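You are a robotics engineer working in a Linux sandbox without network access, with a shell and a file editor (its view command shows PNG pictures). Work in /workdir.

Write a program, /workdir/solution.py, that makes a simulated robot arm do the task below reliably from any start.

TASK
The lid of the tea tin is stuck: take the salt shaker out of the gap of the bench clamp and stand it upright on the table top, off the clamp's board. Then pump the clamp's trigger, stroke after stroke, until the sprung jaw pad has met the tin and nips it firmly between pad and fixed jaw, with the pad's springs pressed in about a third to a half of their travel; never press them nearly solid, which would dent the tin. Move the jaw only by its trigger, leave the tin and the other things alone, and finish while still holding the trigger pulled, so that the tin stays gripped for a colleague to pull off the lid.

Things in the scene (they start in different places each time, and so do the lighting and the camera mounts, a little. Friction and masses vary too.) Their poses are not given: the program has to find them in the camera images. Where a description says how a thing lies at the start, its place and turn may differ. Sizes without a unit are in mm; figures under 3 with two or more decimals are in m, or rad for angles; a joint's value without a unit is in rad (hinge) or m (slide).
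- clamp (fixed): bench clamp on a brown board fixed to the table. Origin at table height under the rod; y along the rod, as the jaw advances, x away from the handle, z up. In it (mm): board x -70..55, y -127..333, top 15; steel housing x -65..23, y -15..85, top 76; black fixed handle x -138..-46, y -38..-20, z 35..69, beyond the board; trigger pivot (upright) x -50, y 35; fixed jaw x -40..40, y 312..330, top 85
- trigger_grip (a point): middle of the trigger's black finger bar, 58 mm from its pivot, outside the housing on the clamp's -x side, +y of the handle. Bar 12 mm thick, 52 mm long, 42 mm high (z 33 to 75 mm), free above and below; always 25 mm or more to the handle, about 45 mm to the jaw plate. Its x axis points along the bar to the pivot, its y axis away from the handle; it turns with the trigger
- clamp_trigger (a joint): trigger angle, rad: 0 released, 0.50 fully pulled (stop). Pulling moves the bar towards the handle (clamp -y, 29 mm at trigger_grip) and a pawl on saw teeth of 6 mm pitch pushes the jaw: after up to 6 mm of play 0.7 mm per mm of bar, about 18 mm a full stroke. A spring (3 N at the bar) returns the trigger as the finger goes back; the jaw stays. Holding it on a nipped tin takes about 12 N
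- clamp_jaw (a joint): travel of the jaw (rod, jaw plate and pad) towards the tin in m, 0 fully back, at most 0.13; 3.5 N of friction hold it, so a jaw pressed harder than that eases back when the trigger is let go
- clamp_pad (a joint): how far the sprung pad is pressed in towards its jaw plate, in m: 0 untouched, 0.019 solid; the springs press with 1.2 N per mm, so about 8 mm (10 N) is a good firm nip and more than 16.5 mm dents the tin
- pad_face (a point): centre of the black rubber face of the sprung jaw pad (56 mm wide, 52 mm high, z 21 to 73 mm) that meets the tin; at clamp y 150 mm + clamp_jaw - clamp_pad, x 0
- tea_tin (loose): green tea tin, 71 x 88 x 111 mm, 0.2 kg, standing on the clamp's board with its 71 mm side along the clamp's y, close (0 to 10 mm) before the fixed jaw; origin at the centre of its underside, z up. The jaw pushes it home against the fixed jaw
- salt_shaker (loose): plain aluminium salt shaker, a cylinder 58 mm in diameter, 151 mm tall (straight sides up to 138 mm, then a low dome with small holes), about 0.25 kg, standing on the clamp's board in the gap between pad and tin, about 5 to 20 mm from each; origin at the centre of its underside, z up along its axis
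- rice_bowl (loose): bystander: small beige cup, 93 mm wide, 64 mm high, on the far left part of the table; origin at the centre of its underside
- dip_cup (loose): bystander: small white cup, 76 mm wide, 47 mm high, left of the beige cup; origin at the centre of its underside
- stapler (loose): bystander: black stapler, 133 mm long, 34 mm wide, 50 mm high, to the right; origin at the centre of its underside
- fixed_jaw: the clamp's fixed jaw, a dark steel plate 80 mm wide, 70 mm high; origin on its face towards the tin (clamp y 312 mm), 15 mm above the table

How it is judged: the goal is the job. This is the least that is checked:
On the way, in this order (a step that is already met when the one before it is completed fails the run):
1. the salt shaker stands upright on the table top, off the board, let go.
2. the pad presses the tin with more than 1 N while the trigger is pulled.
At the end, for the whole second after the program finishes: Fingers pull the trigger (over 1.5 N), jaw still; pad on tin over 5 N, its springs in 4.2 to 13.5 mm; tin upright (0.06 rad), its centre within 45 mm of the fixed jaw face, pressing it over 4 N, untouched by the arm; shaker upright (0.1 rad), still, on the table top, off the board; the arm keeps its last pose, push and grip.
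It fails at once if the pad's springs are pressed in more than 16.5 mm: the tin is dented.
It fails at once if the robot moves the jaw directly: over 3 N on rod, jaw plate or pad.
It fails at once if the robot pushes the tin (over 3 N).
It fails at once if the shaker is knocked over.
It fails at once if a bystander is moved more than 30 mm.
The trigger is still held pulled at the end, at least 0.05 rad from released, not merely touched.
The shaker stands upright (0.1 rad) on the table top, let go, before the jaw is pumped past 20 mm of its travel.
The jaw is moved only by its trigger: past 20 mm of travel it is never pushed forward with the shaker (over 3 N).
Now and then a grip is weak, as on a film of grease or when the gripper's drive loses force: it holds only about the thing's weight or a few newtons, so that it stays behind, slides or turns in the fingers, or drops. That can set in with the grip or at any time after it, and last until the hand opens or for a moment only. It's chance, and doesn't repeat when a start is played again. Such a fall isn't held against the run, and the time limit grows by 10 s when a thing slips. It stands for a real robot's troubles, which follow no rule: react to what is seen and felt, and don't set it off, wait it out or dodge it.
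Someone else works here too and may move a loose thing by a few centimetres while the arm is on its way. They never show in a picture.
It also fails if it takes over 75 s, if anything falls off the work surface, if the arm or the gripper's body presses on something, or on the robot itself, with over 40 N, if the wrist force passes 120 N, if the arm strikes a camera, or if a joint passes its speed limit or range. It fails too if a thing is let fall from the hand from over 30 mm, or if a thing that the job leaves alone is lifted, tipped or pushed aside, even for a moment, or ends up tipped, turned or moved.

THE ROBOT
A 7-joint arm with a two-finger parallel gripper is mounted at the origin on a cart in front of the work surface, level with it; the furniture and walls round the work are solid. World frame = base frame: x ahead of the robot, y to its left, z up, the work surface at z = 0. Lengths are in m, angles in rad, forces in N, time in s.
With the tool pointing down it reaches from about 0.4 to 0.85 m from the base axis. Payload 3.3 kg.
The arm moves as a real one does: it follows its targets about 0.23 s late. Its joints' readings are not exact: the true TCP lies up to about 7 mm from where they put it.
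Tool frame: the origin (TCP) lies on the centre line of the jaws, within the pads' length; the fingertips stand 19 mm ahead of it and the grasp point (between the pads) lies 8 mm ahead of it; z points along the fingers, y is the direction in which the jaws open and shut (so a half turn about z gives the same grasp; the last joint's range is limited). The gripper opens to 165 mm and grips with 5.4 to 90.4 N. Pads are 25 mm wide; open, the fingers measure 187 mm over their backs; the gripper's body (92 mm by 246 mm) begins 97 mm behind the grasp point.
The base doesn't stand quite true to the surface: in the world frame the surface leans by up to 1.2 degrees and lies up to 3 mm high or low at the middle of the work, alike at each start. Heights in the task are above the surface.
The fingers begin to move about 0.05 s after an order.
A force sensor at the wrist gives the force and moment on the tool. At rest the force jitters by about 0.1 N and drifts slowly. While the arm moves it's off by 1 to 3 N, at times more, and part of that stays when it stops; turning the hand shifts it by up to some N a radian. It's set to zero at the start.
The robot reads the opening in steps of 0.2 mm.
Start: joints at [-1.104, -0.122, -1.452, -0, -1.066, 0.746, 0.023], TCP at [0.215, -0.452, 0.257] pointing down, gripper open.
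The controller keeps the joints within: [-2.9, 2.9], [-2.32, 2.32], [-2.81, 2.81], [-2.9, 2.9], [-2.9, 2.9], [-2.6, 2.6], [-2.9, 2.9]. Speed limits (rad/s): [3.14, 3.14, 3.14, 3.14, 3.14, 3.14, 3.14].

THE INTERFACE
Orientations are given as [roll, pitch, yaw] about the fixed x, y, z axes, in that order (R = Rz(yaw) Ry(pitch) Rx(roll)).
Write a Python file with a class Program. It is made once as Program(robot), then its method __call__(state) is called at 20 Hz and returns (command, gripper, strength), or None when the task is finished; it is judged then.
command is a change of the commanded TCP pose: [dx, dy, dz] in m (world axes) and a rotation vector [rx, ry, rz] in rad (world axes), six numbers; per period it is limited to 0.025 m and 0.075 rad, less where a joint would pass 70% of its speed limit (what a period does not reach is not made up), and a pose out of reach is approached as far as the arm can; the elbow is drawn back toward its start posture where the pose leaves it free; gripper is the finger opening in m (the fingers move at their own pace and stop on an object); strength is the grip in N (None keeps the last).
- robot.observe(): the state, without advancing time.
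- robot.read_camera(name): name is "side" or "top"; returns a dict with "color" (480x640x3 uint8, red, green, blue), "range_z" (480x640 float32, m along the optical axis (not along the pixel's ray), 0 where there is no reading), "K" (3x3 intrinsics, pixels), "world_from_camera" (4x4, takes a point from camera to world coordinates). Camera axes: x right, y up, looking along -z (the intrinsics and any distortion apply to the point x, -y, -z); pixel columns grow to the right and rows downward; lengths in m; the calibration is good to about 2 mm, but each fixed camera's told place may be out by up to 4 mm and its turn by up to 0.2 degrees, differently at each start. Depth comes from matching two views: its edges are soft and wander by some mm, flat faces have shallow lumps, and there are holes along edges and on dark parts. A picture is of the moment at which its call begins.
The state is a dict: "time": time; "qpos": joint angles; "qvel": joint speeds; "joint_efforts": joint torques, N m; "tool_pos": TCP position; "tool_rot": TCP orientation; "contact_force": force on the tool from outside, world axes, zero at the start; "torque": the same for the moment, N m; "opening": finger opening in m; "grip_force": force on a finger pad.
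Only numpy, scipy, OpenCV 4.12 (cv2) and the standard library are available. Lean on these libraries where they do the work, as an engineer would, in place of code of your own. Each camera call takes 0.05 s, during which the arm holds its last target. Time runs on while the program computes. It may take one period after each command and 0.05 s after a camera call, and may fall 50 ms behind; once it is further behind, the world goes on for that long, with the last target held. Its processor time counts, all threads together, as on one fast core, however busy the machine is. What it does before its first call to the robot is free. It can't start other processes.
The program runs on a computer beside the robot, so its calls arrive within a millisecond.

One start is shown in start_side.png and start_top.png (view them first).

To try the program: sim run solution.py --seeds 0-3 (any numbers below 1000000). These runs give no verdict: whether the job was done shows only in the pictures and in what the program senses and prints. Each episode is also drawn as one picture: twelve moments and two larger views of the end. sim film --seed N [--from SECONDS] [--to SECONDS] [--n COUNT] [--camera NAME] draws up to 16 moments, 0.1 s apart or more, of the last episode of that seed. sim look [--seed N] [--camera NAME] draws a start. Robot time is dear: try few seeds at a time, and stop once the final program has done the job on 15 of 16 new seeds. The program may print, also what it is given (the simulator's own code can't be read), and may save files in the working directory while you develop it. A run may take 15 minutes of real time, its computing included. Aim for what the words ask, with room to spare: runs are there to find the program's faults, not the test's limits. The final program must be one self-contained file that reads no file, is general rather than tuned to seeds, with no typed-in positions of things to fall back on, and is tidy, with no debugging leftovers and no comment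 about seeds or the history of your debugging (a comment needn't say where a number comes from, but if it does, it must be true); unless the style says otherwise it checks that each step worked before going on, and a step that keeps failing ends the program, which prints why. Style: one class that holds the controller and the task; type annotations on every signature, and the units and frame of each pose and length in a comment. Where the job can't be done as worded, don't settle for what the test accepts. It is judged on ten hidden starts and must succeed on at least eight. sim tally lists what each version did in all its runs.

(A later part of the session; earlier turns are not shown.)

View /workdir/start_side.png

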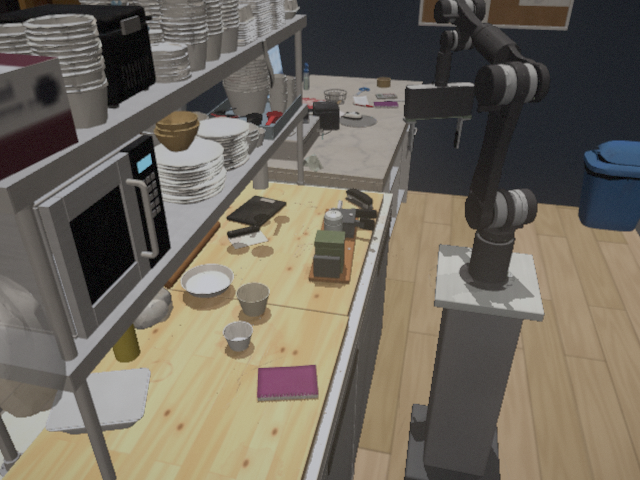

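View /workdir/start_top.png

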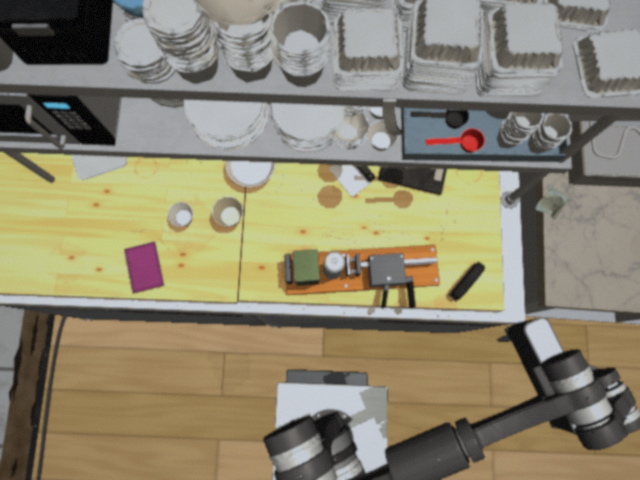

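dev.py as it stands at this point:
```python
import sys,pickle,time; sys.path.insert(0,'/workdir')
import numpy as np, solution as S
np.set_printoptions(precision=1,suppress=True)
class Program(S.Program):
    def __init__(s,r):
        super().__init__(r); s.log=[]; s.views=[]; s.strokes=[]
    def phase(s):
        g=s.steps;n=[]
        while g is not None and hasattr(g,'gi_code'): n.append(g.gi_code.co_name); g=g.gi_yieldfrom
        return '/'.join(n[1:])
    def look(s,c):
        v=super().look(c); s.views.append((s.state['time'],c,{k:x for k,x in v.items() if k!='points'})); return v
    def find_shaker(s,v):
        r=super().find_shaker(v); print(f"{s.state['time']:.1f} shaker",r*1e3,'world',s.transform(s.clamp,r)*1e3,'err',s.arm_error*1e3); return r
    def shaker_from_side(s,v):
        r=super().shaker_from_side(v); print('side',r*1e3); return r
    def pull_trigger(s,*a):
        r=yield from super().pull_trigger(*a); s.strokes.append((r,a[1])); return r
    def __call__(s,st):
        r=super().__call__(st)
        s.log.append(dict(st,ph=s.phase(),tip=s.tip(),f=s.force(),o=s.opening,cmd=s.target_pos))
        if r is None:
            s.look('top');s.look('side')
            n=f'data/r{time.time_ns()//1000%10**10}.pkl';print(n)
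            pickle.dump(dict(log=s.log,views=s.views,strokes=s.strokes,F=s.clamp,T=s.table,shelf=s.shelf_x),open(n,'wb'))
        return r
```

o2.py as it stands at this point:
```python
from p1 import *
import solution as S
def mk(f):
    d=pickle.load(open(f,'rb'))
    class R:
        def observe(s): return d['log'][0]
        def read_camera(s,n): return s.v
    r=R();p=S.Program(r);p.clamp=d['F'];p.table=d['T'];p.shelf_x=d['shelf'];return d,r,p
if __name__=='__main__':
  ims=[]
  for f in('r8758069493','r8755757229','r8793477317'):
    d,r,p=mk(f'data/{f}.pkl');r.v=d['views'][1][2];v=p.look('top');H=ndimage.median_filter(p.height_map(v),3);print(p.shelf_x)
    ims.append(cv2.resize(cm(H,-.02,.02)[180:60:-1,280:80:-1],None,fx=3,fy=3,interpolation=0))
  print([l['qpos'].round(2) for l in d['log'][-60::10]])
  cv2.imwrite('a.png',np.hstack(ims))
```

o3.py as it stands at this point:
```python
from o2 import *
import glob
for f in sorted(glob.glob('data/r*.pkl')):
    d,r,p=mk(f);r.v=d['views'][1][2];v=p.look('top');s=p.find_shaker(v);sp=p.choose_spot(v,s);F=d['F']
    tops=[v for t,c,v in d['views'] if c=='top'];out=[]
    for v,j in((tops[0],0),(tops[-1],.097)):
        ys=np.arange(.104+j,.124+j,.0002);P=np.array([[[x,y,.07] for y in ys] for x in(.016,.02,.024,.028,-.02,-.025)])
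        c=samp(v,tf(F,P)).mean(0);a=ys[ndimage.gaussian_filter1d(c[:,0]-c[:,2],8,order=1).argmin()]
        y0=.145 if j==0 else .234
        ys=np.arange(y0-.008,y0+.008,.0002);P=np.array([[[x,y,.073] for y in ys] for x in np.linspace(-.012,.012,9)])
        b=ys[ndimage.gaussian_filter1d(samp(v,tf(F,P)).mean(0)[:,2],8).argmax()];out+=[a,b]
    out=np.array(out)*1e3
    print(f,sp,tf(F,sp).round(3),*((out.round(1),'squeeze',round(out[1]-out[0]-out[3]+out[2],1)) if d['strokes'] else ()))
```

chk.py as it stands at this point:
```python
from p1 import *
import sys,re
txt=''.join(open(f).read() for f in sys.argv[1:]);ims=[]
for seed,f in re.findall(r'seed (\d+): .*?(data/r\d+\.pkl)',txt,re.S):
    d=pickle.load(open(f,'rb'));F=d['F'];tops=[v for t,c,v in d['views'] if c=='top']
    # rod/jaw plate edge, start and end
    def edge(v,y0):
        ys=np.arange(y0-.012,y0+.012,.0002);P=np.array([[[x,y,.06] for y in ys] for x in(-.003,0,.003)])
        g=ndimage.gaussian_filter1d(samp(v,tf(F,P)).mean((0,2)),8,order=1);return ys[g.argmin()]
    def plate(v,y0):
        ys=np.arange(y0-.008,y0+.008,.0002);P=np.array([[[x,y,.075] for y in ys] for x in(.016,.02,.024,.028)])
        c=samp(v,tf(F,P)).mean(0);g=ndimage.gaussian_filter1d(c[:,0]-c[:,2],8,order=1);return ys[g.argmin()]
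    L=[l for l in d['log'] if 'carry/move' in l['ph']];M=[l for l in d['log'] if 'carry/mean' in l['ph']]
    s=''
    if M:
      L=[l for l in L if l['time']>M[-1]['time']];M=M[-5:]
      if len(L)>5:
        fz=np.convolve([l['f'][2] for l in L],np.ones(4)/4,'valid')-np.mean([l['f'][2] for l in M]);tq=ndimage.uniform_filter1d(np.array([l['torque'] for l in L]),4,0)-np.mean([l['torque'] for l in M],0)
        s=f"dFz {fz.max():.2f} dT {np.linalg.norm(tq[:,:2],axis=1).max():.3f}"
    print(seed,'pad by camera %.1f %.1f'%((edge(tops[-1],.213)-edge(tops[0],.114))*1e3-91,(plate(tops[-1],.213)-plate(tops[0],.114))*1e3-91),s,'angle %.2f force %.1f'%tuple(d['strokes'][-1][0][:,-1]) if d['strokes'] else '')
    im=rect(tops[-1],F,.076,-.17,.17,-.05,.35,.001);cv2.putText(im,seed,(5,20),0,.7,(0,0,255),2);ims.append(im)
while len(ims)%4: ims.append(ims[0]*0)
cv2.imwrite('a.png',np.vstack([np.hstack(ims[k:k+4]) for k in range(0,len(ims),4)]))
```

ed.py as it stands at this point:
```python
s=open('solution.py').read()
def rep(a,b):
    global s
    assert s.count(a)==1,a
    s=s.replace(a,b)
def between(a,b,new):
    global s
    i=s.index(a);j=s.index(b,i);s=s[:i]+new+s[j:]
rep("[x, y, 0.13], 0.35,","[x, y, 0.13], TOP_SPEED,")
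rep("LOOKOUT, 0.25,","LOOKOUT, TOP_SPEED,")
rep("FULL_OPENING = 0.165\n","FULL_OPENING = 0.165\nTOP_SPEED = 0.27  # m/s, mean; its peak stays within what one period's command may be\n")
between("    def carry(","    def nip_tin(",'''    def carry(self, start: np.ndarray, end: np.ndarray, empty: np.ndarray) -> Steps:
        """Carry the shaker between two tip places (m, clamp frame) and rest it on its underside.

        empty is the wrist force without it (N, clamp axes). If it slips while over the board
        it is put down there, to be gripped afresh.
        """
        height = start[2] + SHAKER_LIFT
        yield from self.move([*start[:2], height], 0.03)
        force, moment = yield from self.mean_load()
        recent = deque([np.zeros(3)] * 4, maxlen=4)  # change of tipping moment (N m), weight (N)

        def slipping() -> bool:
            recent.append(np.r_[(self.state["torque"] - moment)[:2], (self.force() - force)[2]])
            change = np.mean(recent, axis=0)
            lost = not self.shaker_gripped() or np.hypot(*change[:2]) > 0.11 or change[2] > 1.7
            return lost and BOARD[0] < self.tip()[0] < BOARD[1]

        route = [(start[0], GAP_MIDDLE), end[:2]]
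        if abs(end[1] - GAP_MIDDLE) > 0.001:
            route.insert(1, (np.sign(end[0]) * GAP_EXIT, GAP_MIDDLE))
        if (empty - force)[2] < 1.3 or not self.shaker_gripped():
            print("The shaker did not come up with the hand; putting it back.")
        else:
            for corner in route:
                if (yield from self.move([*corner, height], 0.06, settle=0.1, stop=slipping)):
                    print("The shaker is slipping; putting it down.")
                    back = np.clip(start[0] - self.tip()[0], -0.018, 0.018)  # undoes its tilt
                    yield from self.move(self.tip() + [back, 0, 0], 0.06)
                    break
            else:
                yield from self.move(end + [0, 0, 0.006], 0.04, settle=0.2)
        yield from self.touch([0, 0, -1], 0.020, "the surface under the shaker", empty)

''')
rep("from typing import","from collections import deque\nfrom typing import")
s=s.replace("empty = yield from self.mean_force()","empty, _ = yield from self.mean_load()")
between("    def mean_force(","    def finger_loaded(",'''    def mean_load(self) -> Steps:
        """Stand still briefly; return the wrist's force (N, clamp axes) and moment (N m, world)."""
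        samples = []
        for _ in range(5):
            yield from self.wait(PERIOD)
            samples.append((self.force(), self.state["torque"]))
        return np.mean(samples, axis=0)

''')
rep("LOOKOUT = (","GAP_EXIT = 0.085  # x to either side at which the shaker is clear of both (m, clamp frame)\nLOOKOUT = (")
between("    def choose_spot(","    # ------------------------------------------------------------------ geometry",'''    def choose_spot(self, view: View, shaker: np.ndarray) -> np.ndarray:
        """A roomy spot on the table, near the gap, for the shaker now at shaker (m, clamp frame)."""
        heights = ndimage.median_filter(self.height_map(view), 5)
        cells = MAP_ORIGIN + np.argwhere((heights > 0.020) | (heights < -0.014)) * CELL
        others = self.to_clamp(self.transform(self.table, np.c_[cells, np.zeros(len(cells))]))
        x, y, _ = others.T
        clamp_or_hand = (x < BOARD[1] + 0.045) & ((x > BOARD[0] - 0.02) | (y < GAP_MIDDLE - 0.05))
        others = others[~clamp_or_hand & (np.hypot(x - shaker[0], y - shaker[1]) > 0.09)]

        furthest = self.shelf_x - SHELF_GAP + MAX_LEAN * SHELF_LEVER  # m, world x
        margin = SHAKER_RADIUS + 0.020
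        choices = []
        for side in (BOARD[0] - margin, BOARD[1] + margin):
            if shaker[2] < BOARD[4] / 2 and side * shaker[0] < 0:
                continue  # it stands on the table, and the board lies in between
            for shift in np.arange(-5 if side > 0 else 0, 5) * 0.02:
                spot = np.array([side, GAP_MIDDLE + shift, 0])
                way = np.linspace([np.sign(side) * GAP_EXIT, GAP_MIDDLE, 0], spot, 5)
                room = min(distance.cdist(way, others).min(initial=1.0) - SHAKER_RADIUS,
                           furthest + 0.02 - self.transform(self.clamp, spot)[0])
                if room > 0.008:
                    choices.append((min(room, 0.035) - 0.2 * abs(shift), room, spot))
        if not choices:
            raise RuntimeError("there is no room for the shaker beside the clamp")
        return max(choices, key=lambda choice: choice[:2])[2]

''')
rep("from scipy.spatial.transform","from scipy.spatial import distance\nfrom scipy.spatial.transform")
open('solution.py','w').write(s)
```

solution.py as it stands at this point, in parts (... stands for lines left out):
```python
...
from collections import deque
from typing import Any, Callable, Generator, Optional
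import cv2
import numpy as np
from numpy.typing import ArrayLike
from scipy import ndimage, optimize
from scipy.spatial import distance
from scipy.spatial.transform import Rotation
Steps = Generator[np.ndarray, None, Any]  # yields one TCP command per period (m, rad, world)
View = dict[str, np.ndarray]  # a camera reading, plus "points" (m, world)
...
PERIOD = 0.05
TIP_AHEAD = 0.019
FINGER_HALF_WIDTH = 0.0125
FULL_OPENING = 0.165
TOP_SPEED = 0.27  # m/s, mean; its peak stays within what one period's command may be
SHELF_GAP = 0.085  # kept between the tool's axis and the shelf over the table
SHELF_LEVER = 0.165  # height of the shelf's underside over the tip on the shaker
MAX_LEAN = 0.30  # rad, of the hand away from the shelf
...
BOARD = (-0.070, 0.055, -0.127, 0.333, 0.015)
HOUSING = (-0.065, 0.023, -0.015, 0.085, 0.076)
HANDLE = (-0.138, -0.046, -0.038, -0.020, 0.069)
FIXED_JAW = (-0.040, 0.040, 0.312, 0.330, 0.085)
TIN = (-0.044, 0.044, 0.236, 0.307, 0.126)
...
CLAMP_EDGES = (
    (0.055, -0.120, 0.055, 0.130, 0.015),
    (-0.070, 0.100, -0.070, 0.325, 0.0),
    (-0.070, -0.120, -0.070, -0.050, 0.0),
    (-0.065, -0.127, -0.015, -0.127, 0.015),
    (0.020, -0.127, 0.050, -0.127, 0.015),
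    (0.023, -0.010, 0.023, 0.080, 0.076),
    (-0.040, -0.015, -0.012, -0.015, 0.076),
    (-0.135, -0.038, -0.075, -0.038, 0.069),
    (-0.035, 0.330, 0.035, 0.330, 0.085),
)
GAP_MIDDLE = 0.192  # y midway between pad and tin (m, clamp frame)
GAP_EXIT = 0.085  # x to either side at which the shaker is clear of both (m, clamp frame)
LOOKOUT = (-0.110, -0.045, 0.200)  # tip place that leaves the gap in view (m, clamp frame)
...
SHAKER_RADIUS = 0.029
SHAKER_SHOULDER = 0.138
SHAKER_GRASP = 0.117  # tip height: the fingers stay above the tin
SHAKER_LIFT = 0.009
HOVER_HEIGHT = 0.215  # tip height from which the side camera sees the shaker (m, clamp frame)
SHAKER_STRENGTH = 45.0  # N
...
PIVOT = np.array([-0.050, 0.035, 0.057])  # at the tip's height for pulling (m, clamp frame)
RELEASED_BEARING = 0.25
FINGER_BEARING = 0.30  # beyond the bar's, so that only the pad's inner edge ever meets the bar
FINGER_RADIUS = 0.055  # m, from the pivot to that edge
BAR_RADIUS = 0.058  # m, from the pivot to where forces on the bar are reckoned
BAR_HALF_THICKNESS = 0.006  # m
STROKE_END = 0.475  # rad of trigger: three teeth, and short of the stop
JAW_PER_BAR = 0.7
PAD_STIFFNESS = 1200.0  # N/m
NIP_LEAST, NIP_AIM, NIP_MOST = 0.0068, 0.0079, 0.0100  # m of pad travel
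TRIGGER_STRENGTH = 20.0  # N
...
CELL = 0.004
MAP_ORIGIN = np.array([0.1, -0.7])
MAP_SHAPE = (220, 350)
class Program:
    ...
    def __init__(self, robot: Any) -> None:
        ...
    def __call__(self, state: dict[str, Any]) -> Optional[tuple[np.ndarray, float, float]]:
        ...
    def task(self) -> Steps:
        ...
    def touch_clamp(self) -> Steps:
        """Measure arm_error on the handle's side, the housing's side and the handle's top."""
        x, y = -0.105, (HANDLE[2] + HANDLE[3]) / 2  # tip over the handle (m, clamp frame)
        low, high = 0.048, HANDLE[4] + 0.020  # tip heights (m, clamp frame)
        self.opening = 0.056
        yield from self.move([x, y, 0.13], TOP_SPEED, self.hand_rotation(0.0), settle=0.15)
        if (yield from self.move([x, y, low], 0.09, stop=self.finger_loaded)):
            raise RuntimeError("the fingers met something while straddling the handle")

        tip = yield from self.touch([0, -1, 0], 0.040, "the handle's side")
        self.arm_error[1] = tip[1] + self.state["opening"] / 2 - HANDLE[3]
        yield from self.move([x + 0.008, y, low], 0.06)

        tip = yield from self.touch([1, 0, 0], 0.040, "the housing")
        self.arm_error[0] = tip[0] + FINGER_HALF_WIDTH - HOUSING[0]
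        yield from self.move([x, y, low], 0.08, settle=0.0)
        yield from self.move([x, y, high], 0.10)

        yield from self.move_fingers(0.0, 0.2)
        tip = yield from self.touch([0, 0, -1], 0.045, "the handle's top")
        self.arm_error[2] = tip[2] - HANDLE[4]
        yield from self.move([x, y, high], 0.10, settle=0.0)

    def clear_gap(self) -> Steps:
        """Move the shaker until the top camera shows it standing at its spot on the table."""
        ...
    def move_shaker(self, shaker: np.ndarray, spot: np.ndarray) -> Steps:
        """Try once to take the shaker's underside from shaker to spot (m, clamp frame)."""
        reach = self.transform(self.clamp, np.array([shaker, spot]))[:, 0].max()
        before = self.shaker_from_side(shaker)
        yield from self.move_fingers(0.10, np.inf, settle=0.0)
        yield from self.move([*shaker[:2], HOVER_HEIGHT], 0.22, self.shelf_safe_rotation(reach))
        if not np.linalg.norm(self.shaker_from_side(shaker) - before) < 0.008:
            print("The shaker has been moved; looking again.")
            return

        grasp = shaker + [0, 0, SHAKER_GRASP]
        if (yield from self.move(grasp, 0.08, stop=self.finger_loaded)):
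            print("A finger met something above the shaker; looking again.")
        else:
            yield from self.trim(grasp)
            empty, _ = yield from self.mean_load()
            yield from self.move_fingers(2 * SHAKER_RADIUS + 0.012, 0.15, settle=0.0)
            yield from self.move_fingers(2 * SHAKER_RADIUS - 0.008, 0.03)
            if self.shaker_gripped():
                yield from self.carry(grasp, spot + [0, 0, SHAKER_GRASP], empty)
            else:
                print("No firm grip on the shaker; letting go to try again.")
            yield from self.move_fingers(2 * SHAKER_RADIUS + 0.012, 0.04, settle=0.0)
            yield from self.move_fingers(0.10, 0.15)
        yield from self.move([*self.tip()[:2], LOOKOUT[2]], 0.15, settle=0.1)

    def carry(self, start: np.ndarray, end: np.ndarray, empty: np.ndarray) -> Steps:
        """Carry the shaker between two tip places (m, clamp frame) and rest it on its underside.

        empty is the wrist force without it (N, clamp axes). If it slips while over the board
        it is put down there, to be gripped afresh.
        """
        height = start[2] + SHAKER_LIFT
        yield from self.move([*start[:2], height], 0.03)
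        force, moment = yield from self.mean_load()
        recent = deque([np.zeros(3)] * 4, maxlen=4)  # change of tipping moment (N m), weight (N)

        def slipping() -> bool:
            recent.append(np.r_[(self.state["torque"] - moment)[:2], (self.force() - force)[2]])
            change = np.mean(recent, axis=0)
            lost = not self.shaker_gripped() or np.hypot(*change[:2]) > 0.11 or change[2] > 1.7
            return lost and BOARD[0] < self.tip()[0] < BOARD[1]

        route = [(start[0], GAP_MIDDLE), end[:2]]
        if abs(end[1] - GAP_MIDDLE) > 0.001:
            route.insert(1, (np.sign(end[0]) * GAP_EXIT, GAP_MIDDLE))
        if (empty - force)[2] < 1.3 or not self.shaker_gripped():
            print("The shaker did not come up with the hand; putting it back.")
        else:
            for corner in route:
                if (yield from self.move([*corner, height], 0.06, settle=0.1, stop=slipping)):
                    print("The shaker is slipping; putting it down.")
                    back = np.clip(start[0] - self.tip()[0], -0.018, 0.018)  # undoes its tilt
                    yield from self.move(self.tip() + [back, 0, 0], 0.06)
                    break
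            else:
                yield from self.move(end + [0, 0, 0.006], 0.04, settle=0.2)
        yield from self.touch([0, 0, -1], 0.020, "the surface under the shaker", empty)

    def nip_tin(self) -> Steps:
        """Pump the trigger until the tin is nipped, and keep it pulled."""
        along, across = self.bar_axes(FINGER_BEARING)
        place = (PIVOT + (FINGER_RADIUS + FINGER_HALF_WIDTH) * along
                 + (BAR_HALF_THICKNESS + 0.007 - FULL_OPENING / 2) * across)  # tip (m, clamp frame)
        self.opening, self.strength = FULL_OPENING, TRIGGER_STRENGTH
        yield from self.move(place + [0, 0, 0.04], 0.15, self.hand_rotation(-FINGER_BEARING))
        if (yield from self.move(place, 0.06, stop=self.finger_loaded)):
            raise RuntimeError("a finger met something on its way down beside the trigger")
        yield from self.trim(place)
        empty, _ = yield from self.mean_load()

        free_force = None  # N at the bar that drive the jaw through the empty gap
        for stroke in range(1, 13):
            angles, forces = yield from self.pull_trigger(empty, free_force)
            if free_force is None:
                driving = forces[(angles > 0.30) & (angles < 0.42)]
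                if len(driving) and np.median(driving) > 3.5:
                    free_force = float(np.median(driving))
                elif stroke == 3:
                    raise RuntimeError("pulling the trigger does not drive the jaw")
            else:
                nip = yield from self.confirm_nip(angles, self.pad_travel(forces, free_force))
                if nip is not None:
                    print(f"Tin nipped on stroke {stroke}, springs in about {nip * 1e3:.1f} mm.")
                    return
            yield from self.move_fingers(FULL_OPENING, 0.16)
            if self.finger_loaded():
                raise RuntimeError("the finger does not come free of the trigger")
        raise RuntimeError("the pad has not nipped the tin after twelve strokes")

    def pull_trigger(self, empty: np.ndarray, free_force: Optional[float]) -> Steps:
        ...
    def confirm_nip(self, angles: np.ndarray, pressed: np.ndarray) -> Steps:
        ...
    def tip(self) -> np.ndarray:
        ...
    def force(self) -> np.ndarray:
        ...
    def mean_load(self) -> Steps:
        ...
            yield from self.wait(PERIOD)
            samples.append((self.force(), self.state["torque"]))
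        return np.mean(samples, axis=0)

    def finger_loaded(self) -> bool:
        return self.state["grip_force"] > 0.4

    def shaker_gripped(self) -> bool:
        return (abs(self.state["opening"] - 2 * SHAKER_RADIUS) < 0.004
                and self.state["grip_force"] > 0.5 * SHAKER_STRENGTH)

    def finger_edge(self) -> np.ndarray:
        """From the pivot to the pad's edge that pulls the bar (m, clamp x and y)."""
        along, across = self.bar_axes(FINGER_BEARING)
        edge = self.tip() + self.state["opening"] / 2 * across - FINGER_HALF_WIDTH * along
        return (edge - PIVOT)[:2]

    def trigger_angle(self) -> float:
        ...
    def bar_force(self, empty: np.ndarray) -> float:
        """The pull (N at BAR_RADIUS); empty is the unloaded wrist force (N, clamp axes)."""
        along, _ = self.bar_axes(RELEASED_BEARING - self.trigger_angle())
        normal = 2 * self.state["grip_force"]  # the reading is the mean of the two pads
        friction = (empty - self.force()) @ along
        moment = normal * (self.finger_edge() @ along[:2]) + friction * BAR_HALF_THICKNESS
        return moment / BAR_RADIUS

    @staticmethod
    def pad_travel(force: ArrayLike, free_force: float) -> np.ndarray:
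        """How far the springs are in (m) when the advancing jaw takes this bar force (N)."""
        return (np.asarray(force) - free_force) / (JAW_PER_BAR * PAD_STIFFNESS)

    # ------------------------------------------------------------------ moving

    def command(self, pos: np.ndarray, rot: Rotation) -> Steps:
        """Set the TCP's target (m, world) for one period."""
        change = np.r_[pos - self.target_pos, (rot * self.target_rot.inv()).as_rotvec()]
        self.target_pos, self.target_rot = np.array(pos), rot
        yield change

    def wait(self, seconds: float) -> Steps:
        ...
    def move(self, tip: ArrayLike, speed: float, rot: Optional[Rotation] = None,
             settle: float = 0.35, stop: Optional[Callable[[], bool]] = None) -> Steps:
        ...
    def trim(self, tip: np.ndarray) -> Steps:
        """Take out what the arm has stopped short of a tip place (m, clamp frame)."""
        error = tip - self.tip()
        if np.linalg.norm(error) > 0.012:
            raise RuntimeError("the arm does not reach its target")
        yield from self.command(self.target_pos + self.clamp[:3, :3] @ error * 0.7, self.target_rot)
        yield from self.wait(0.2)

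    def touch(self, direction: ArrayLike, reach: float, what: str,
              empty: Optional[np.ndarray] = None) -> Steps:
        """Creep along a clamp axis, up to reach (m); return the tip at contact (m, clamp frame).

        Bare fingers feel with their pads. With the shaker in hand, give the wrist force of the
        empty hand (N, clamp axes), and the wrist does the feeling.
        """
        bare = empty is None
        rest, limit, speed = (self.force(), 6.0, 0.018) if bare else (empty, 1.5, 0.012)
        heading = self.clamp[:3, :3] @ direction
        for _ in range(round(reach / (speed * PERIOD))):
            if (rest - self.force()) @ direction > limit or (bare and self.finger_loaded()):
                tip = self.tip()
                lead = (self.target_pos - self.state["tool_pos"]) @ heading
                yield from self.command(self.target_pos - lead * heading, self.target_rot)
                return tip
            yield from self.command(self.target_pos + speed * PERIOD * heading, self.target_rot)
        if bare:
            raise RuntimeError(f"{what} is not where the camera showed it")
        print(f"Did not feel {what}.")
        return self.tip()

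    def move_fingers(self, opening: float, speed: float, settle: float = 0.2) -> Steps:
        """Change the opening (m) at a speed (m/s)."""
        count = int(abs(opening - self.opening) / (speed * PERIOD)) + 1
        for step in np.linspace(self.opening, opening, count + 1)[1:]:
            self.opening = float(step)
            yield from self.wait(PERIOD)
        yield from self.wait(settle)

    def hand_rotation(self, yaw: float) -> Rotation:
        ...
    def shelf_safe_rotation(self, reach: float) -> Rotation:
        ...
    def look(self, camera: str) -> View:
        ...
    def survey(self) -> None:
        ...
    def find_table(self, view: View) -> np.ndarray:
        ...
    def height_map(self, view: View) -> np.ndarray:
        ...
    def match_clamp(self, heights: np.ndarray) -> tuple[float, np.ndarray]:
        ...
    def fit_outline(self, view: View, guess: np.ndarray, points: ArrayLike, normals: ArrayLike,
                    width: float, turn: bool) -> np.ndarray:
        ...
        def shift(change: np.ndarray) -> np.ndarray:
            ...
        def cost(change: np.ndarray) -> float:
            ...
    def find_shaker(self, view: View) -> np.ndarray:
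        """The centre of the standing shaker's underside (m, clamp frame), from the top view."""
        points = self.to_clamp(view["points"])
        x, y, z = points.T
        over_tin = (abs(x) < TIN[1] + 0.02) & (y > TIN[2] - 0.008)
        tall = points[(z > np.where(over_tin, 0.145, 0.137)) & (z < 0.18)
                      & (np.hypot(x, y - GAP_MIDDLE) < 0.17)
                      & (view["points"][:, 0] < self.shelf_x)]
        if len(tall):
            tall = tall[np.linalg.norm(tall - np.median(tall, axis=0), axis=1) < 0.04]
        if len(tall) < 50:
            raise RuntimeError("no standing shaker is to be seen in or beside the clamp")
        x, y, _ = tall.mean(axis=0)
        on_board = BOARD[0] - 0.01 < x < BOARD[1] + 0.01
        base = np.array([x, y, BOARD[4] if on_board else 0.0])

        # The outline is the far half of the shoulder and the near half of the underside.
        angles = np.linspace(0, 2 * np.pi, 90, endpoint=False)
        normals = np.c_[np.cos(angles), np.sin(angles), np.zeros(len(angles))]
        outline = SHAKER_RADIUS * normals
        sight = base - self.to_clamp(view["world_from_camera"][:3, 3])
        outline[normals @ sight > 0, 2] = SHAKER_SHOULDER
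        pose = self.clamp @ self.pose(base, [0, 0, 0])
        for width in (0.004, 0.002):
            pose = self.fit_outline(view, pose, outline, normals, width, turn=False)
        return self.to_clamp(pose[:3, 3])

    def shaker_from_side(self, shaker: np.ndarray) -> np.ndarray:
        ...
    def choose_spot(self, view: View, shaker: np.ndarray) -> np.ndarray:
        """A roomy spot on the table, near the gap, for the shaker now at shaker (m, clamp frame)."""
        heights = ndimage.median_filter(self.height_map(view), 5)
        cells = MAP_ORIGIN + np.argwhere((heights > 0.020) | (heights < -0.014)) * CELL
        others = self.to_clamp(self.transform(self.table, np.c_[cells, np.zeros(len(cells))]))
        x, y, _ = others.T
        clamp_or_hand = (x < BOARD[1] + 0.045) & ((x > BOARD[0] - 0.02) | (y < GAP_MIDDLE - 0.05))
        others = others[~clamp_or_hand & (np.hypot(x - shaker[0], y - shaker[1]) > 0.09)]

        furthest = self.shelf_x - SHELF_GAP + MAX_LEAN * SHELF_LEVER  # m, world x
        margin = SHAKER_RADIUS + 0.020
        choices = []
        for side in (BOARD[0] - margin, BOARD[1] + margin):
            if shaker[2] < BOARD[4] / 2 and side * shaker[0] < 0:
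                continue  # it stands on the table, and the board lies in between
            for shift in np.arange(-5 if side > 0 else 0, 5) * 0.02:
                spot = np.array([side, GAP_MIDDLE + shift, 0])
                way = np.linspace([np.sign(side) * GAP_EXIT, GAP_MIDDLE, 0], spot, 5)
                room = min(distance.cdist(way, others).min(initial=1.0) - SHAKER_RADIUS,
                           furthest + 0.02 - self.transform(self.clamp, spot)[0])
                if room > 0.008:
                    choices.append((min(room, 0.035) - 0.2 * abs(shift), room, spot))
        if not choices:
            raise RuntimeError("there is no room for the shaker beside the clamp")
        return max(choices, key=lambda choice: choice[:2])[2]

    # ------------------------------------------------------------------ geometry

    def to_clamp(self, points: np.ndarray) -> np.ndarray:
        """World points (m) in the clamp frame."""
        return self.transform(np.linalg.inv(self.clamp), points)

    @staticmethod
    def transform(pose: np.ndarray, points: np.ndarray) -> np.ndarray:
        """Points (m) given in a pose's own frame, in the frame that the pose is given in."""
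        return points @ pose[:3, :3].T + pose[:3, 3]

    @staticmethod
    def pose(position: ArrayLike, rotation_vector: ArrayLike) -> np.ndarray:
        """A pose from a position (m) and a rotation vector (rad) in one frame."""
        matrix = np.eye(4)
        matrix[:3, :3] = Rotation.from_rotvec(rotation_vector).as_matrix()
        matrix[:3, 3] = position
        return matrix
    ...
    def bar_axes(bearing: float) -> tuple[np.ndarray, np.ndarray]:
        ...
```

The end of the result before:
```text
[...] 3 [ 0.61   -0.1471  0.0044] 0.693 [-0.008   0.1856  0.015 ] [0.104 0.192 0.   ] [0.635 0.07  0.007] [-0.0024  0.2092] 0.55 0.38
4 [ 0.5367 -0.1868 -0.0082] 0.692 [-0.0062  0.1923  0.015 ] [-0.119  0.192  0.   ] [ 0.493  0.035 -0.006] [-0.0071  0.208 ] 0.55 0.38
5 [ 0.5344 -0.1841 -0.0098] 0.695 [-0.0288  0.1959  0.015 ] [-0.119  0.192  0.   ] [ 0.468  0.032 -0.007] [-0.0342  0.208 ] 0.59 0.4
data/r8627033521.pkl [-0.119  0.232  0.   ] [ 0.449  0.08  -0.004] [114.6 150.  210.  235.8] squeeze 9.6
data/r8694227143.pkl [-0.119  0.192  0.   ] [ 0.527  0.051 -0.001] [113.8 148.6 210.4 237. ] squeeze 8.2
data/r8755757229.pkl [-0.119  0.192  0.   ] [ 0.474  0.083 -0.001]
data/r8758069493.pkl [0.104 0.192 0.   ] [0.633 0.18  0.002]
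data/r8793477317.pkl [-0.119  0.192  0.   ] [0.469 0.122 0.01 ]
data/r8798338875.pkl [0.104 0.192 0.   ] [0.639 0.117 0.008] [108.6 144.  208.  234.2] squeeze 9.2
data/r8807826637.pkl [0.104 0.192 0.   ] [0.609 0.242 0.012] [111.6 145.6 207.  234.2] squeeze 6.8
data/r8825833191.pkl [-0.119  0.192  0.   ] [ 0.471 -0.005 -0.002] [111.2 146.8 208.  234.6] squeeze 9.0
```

```bash
cd /workdir; sed -i 's/- 0.2 \* abs(shift)/- 0.5 * abs(shift)/' solution.py
python3 - <<'E'
s=open('chk.py').read()
i=s.index("    # rod/jaw");j=s.index("    L=[l for")
s=s[:i]+'''    out=[]
    for v,j in((tops[0],0),(tops[-1],.097)):
        ys=np.arange(.104+j,.124+j,.0002);P=np.array([[[x,y,.07] for y in ys] for x in(.016,.02,.024,.028,-.02,-.025)])
        c=samp(v,tf(F,P)).mean(0);a=ys[ndimage.gaussian_filter1d(c[:,0]-c[:,2],8,order=1).argmin()]
        y0=.145 if j==0 else .234
        ys=np.arange(y0-.008,y0+.008,.0002);P=np.array([[[x,y,.073] for y in ys] for x in np.linspace(-.012,.012,9)])
        out.append(ys[ndimage.gaussian_filter1d(samp(v,tf(F,P)).mean(0)[:,2],8).argmax()]-a)
'''+s[j:]
i=s.index("'pad by camera");j=s.index(",s,'angle")
s=s[:i]+"'pad by camera %.1f'%((out[0]-out[1])*1e3)"+s[j:]
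open('chk.py','w').write(s)
E
sim run dev.py --seeds 18,21,23,24,25,26,27,28 | grep -v drawn | tee out2.txt; python3 chk.py out2.txt
```

View /workdir/a.png

```text
seed 18: ran (43.43 s, 0.17 s of it while the program computed)
  peaks (forces smoothed over 0.04 s; joint_speed as a share of its limit): {'wrist_N': 17.61, 'joint_speed': 0.31}
  printed:
    11.2 shaker [-15.1 189.1  15. ] world [514.4 168.5  15.1] err [ 2.8 -2.7  5.7]
    side [-18.1 186.6]
    side [-17.3 187.4]
    24.5 shaker [104.9 189.1  -0. ] world [634.2 177.1   1.8] err [ 2.8 -2.7  5.7]
    Tin nipped on stroke 6, springs in about 8.2 mm.
    data/r9227952250.pkl
seed 21: ran (42.84 s, 0.19 s of it while the program computed)
  peaks (forces smoothed over 0.04 s; joint_speed as a share of its limit): {'wrist_N': 16.03, 'joint_speed': 0.28}
  printed:
    10.8 shaker [  0.6 194.1  15. ] world [593.3  73.   16.2] err [ 1.2 -2.7  4.9]
    side [-17.  208.8]
    side [-15.9 205.9]
    23.9 shaker [-120.5  191.1   -0. ] world [472.8  82.2  -0.7] err [ 1.2 -2.7  4.9]
    Tin nipped on stroke 6, springs in about 8.1 mm.
    data/r9225105107.pkl
seed 23: ran (43.27 s, 0.17 s of it while the program computed)
  peaks (forces smoothed over 0.04 s; joint_speed as a share of its limit): {'wrist_N': 18.56, 'joint_speed': 0.38}
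  printed:
    11.3 shaker [ -9.6 190.6  15. ] world [574.6  94.1  27. ] err [ 4.1  3.  -6.5]
    side [-15.1 205.2]
    side [-14.9 205.5]
    24.3 shaker [-117.3  187.5   -0. ] world [469.7 117.6  10.3] err [ 4.1  3.  -6.5]
    Tin nipped on stroke 6, springs in about 8.2 mm.
    data/r9229552357.pkl
seed 24: ran (44.95 s, 0.25 s of it while the program computed)
  peaks (forces smoothed over 0.04 s; joint_speed as a share of its limit): {'wrist_N': 16.73, 'joint_speed': 0.27}
  printed:
    12.2 shaker [ -7.6 195.   15. ] world [634.6  59.4  24.2] err [11.5 -4.9 -3.7]
    side [ -6.3 197.1]
    side [ -6.9 196.2]
    25.3 shaker [-116.6  189.3   -0. ] world [525.7  56.5   7.8] err [11.5 -4.9 -3.7]
    Tin nipped on stroke 6, springs in about 8.1 mm.
    data/r9237823271.pkl
seed 25: ran (42.52 s, 0.12 s of it while the program computed)
  peaks (forces smoothed over 0.04 s; joint_speed as a share of its limit): {'wrist_N': 15.52, 'joint_speed': 0.25}
  printed:
    10.9 shaker [-26.5 191.4  15. ] world [575.4 -10.3  13.3] err [8.1 2.  5. ]
    side [-30.9 210.3]
    side [-31.6 211.5]
    23.5 shaker [-119.4  189.5   -0. ] world [482.7 -12.6  -2.9] err [8.1 2.  5. ]
    Tin nipped on stroke 6, springs in about 8.2 mm.
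    data/r9300123628.pkl
seed 26: ran (43.08 s, 0.12 s of it while the program computed)
  peaks (forces smoothed over 0.04 s; joint_speed as a share of its limit): {'wrist_N': 18.15, 'joint_speed': 0.38}
  printed:
    10.9 shaker [-14.3 190.3  15. ] world [545.7 -27.1  14.5] err [ 8.8 -0.5  3.6]
    side [-15.7 208. ]
    side [-13.8 205.5]
    23.8 shaker [-117.4  189.9   -0. ] world [446.5   0.6  -1.3] err [ 8.8 -0.5  3.6]
    Tin nipped on stroke 6, springs in about 8.1 mm.
    data/r9306584297.pkl
seed 27: ran (43.6 s, 0.15 s of it while the program computed)
  peaks (forces smoothed over 0.04 s; joint_speed as a share of its limit): {'wrist_N': 15.26, 'joint_speed': 0.23}
  printed:
    10.8 shaker [-19.9 194.9  15. ] world [511.6 -18.3   9.3] err [2.8 1.5 7.5]
    side [-25.1 211.3]
    side [-27.4 211.4]
    24.3 shaker [103.5 189.9   0. ] world [631.8  11.3  -3.3] err [2.8 1.5 7.5]
    Tin nipped on stroke 6, springs in about 8.2 mm.
    data/r9300779577.pkl
seed 28: ran (42.71 s, 0.16 s of it while the program computed)
  peaks (forces smoothed over 0.04 s; joint_speed as a share of its limit): {'wrist_N': 17.52, 'joint_speed': 0.36}
  printed:
    11.1 shaker [-13.4 195.   15. ] world [553.1  12.8  16.6] err [ 6.1 -3.1  2.5]
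    side [-22.3 213.2]
    side [-23.2 216.3]
    23.9 shaker [-117.6  189.4    0. ] world [450.7  30.9  -0.1] err [ 6.1 -3.1  2.5]
    Tin nipped on stroke 6, springs in about 8.1 mm.
    data/r9307409486.pkl
8 run
18 pad by camera 7.2 dFz 1.10 dT 0.039 angle 0.39 force 12.5
21 pad by camera 7.4 dFz 0.73 dT 0.037 angle 0.26 force 12.4
23 pad by camera 6.0 dFz 0.67 dT 0.054 angle 0.40 force 12.6
24 pad by camera 7.6 dFz 0.90 dT 0.051 angle 0.39 force 12.5
25 pad by camera 8.8 dFz 0.35 dT 0.051 angle 0.26 force 12.6
26 pad by camera 7.2 dFz 0.51 dT 0.065 angle 0.39 force 12.5
27 pad by camera 8.4 dFz 0.59 dT 0.043 angle 0.26 force 12.5
28 pad by camera 7.4 dFz 0.69 dT 0.042 angle 0.39 force 12.5
```

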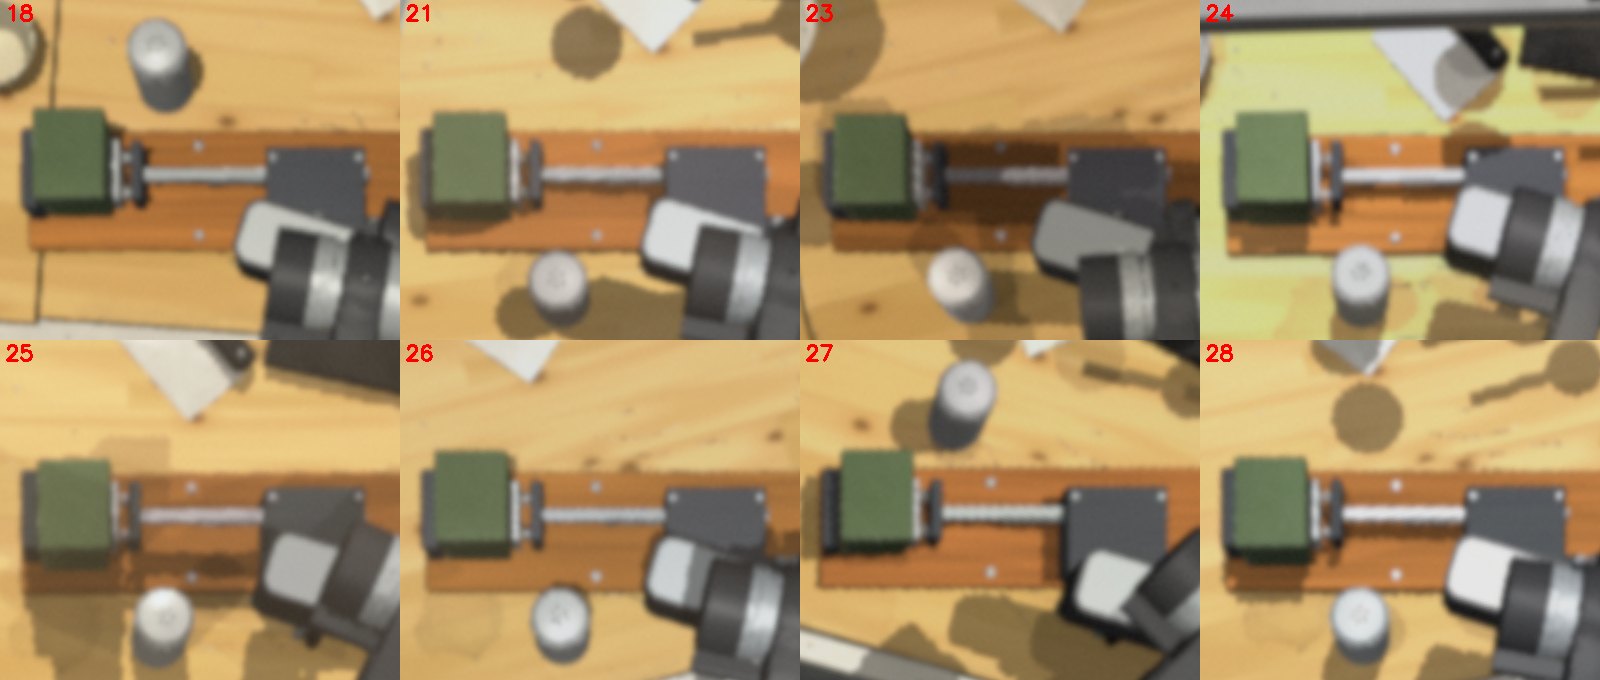

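```bash
cd /workdir; cat > o4.py <<'E'
from o2 import *
import glob,sys
for f in sys.argv[1:] or sorted(glob.glob('data/r*.pkl')):
    d,r,p=mk(f);V=[]
    for t,c,v in d['views']:
        if c=='top': r.v=v;V.append(p.look('top'))
    a,b=p.find_shaker(V[0]),p.find_shaker(V[1]);H0,H1=[p.height_map(v) for v in (V[0],V[-1])]
    ch=ndimage.binary_opening((H0>.035)&(abs(H1)<.012),iterations=2);lab,n=ndimage.label(ch)
    dn=[l['tip'][2] for l in d['log'] if 'carry' in l['ph']]
    g=[l for l in d['log'] if 'carry' in l['ph']]
    print(f,((b-a)*1e3).round(1),[(S.MAP_ORIGIN+np.array(c)*.004).round(2) for c in ndimage.center_of_mass(ch,lab,range(1,n+1))],round(min(dn)*1e3,1) if dn else '',round(p.match_clamp(H0)[0],2))
E
python3 o4.py
python3 - <<'E'
exec(open('ed.py').read().split('rep("[x, y')[0])
between("    def carry(","    def nip_tin(",'''    def carry(self, start: np.ndarray, spot: np.ndarray, empty: np.ndarray) -> Steps:
        """Lift the shaker from tip place start and carry it over spot (m, clamp frame).

        empty is the wrist force without it (N, clamp axes). Stops short if the shaker slips,
        except over the board's edge, where it could not stand.
        """
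        height = start[2] + SHAKER_LIFT
        yield from self.move([*start[:2], height], 0.03)
        force, moment = yield from self.mean_load()
        if (empty - force)[2] < 1.3 or not self.shaker_gripped():
            print("The shaker did not come up with the hand; letting go to try again.")
            return
        recent = deque([np.zeros(3)] * 4, maxlen=4)  # change of tipping moment (N m), weight (N)

        def slipping() -> bool:
            recent.append(np.r_[(self.state["torque"] - moment)[:2], (self.force() - force)[2]])
            change = np.mean(recent, axis=0)
            weak = not self.shaker_gripped() or np.hypot(*change[:2]) > 0.11 or change[2] > 1.7
            over_edge = 0 < self.beyond_board(self.tip()) < SHAKER_RADIUS
            return not self.shaker_in_hand() or (weak and not over_edge)

        route = [(start[0], GAP_MIDDLE), spot[:2]]
        if self.beyond_board(start) > 0:
            del route[0]
        elif abs(spot[1] - GAP_MIDDLE) > 0.001:
            route.insert(1, (np.sign(spot[0]) * GAP_EXIT, GAP_MIDDLE))
        for corner in route:
            if (yield from self.move([*corner, height], 0.06, settle=0.15, stop=slipping)):
                print("The shaker is slipping; putting it down.")
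                tip = self.tip()
                if self.beyond_board(tip) < SHAKER_RADIUS / 2:
                    # Dragged over the board it tilts; going back a little rights it.
                    tip[0] += np.clip(start[0] - tip[0], -0.018, 0.018)
                yield from self.move(tip, 0.06)
                return

    def set_down(self, empty: np.ndarray) -> Steps:
        """Lower the shaker until it rests; empty is the wrist force without it (N, clamp axes)."""
        def resting() -> bool:
            return (self.force() - empty)[2] > 0.5 or not self.shaker_in_hand()

        x, y, z = self.tip()
        # Over the board, going any deeper would put a finger on the tin.
        floor, depth = (0.0, 0.008) if self.beyond_board(self.tip()) > 0 else (BOARD[4], 0.001)
        level = floor + SHAKER_GRASP  # tip height with the shaker standing (m, clamp frame)
        for height, speed in ((min(z, level + 0.005), 0.04), (level - depth, 0.01)):
            if resting() or (yield from self.move([x, y, height], speed, stop=resting)):
                return

''')
rep("""                yield from self.carry(grasp, spot + [0, 0, SHAKER_GRASP], empty)
""","""                yield from self.carry(grasp, spot, empty)
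                yield from self.set_down(empty)
""")
rep("""                yield from self.move(tip, 0.06)
                return
""","""                yield from self.move(tip, 0.06)
                return
        yield from self.wait(0.2)
""")
between("    def shaker_gripped(","    def finger_edge(",'''    def shaker_in_hand(self) -> bool:
        return abs(self.state["opening"] - 2 * SHAKER_RADIUS) < 0.004

    def shaker_gripped(self) -> bool:
        return self.shaker_in_hand() and self.state["grip_force"] > 0.5 * SHAKER_STRENGTH

''')
between("    def touch(","    def move_fingers(",'''    def touch(self, direction: ArrayLike, what: str) -> Steps:
        """Creep along a clamp axis until a finger meets what; return the tip (m, clamp frame)."""
        rest = self.force()
        heading = self.clamp[:3, :3] @ direction
        reach, step = 0.050, 0.018 * PERIOD  # m
        for _ in range(round(reach / step)):
            yield from self.command(self.target_pos + step * heading, self.target_rot)
            if self.finger_loaded() or (rest - self.force()) @ direction > 6.0:
                tip = self.tip()
                lead = (self.target_pos - self.state["tool_pos"]) @ heading
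                yield from self.command(self.target_pos - lead * heading, self.target_rot)
                return tip
        raise RuntimeError(f"{what} is not where the camera showed it")

''')
s=s.replace(', 0.040, "the',', "the').replace(', 0.045, "the',', "the')
rep("""        yield from self.move([x, y, high], 0.10, settle=0.0)
""","""        yield from self.move([x, y, high], 0.10, settle=0.0)
        if abs(self.arm_error).max() > 0.022:
            raise RuntimeError("camera and touch disagree about where the clamp is")
""")
rep("""        on_board = BOARD[0] - 0.01 < x < BOARD[1] + 0.01
        base = np.array([x, y, BOARD[4] if on_board else 0.0])
""","""        base = np.array([x, y, BOARD[4] if self.beyond_board([x, y]) < 0.01 else 0.0])
""")
rep("""    @staticmethod
    def transform(""",'''    @staticmethod
    def beyond_board(place: ArrayLike) -> float:
        """How far (m) a place (m, clamp frame) lies outside the board's long edges."""
        return max(BOARD[0] - place[0], place[0] - BOARD[1])

    @staticmethod
    def transform(''')
open('solution.py','w').write(s)
E
cat > fault.py <<'E'
import sys; sys.path.insert(0,'/workdir')
import dev
class Program(dev.Program):
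    "first grip: lets go at lift or over the board; second grip: lets go just past the board"
    n=0;on=False
    def carry(s,start,*a):
        s.n+=1;s.x0=start[0]; yield from super().carry(start,*a)
    def __call__(s,st):
        r=super().__call__(st)
        if r is None: return r
        if 'carry' in s.phase():
            t=s.tip()
            if s.n==1 and (s.clamp[0,3]>.6 or abs(t[0]-s.x0)>.015) or s.n==2 and s.beyond_board(t)>.026: s.on=True
        if r[1]>.062: s.on=False
        return (r[0],.061,r[2]) if s.on else r
E
sim run fault.py --seeds 3,4 | tee out3.txt
```

```text
data/r8627033521.pkl [-0.2 -0.1  0. ] [] 116.7 0.8
data/r8694227143.pkl [0.  0.2 0. ] [] 116.7 0.79
data/r8755757229.pkl [0.1 0.4 0. ] []  0.75
data/r8758069493.pkl [0.1 0.5 0. ] []  0.8
data/r8793477317.pkl [0.4 0.2 0. ] []  0.79
data/r8798338875.pkl [-0.   0.1  0. ] [] 117.4 0.77
data/r8807826637.pkl [-0.1 -0.3  0. ] [] 117.0 0.79
data/r8825833191.pkl [-1.4  2.3  0. ] [] 117.0 0.77
data/r9225105107.pkl [0.1 0.4 0. ] [] 116.7 0.75
data/r9227952250.pkl [ 0.3 -0.   0. ] [] 117.5 0.8
data/r9229552357.pkl [ 0.8 -0.  -0. ] [] 117.0 0.79
data/r9237823271.pkl [-0.2  0.   0. ] [array([0.62, 0.06])] 116.2 0.76
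data/r9300123628.pkl [ 0.1  0.2 -0. ] [] 116.3 0.78
data/r9300779577.pkl [-0.1 -0.1 -0. ] [] 117.1 0.79
data/r9306584297.pkl [-0.1  0.4  0. ] [] 116.2 0.8
data/r9307409486.pkl [-0.1  0.1  0. ] [] 116.9 0.78
seed 3: ran (65.52 s, 0.17 s of it while the program computed)
  peaks (forces smoothed over 0.04 s; joint_speed as a share of its limit): {'wrist_N': 16.08, 'joint_speed': 0.28}
  printed:
    11.8 shaker [ -7.9 185.5  15. ] world [533.   21.8  20.3] err [ 7.2  1.3 -2.3]
    side [ -2.4 209.1]
    side [ -3.1 207.6]
    The shaker did not come up with the hand; letting go to try again.
    20.9 shaker [-10.4 179.4  15. ] world [533.   15.2  20.2] err [ 7.2  1.3 -2.3]
    side [ -7.2 207. ]
    side [ -5.7 208.1]
    The shaker is slipping; putting it down.
    32.4 shaker [-12.4 179.6  15. ] world [531.1  14.6  20.2] err [ 7.2  1.3 -2.3]
    side [ -9.6 205.9]
    side [ -7.9 207.6]
    46.0 shaker [101.  189.2   0. ] world [632.9  66.2   7.1] err [ 7.2  1.3 -2.3]
    Tin nipped on stroke 6, springs in about 8.1 mm.
    data/r9499729472.pkl
seed 4: ran (51.76 s, 0.16 s of it while the program computed)
  peaks (forces smoothed over 0.04 s; joint_speed as a share of its limit): {'wrist_N': 19.59, 'joint_speed': 0.4}
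  printed:
    10.6 shaker [ -6.3 192.2  15. ] world [598.4  -5.   10.2] err [8.6 3.5 8.7]
    side [ -8.  207.9]
    side [ -4.8 204.4]
    The shaker is slipping; putting it down.
    21.2 shaker [-18.1 190.6  15. ] world [586.8  -2.3  10.1] err [8.6 3.5 8.7]
    side [-18.  204.9]
    side [-20.8 204.4]
    The shaker is slipping; putting it down.
    32.8 shaker [-112.  194.    0.] world [500.4  34.1  -5.8] err [8.6 3.5 8.7]
    Tin nipped on stroke 6, springs in about 8.2 mm.
    data/r9483460766.pkl
seed 3 drawn, picture: /workdir/pics/film_25_3.png
seed 4 drawn, picture: /workdir/pics/film_25_4.png
2 run
```

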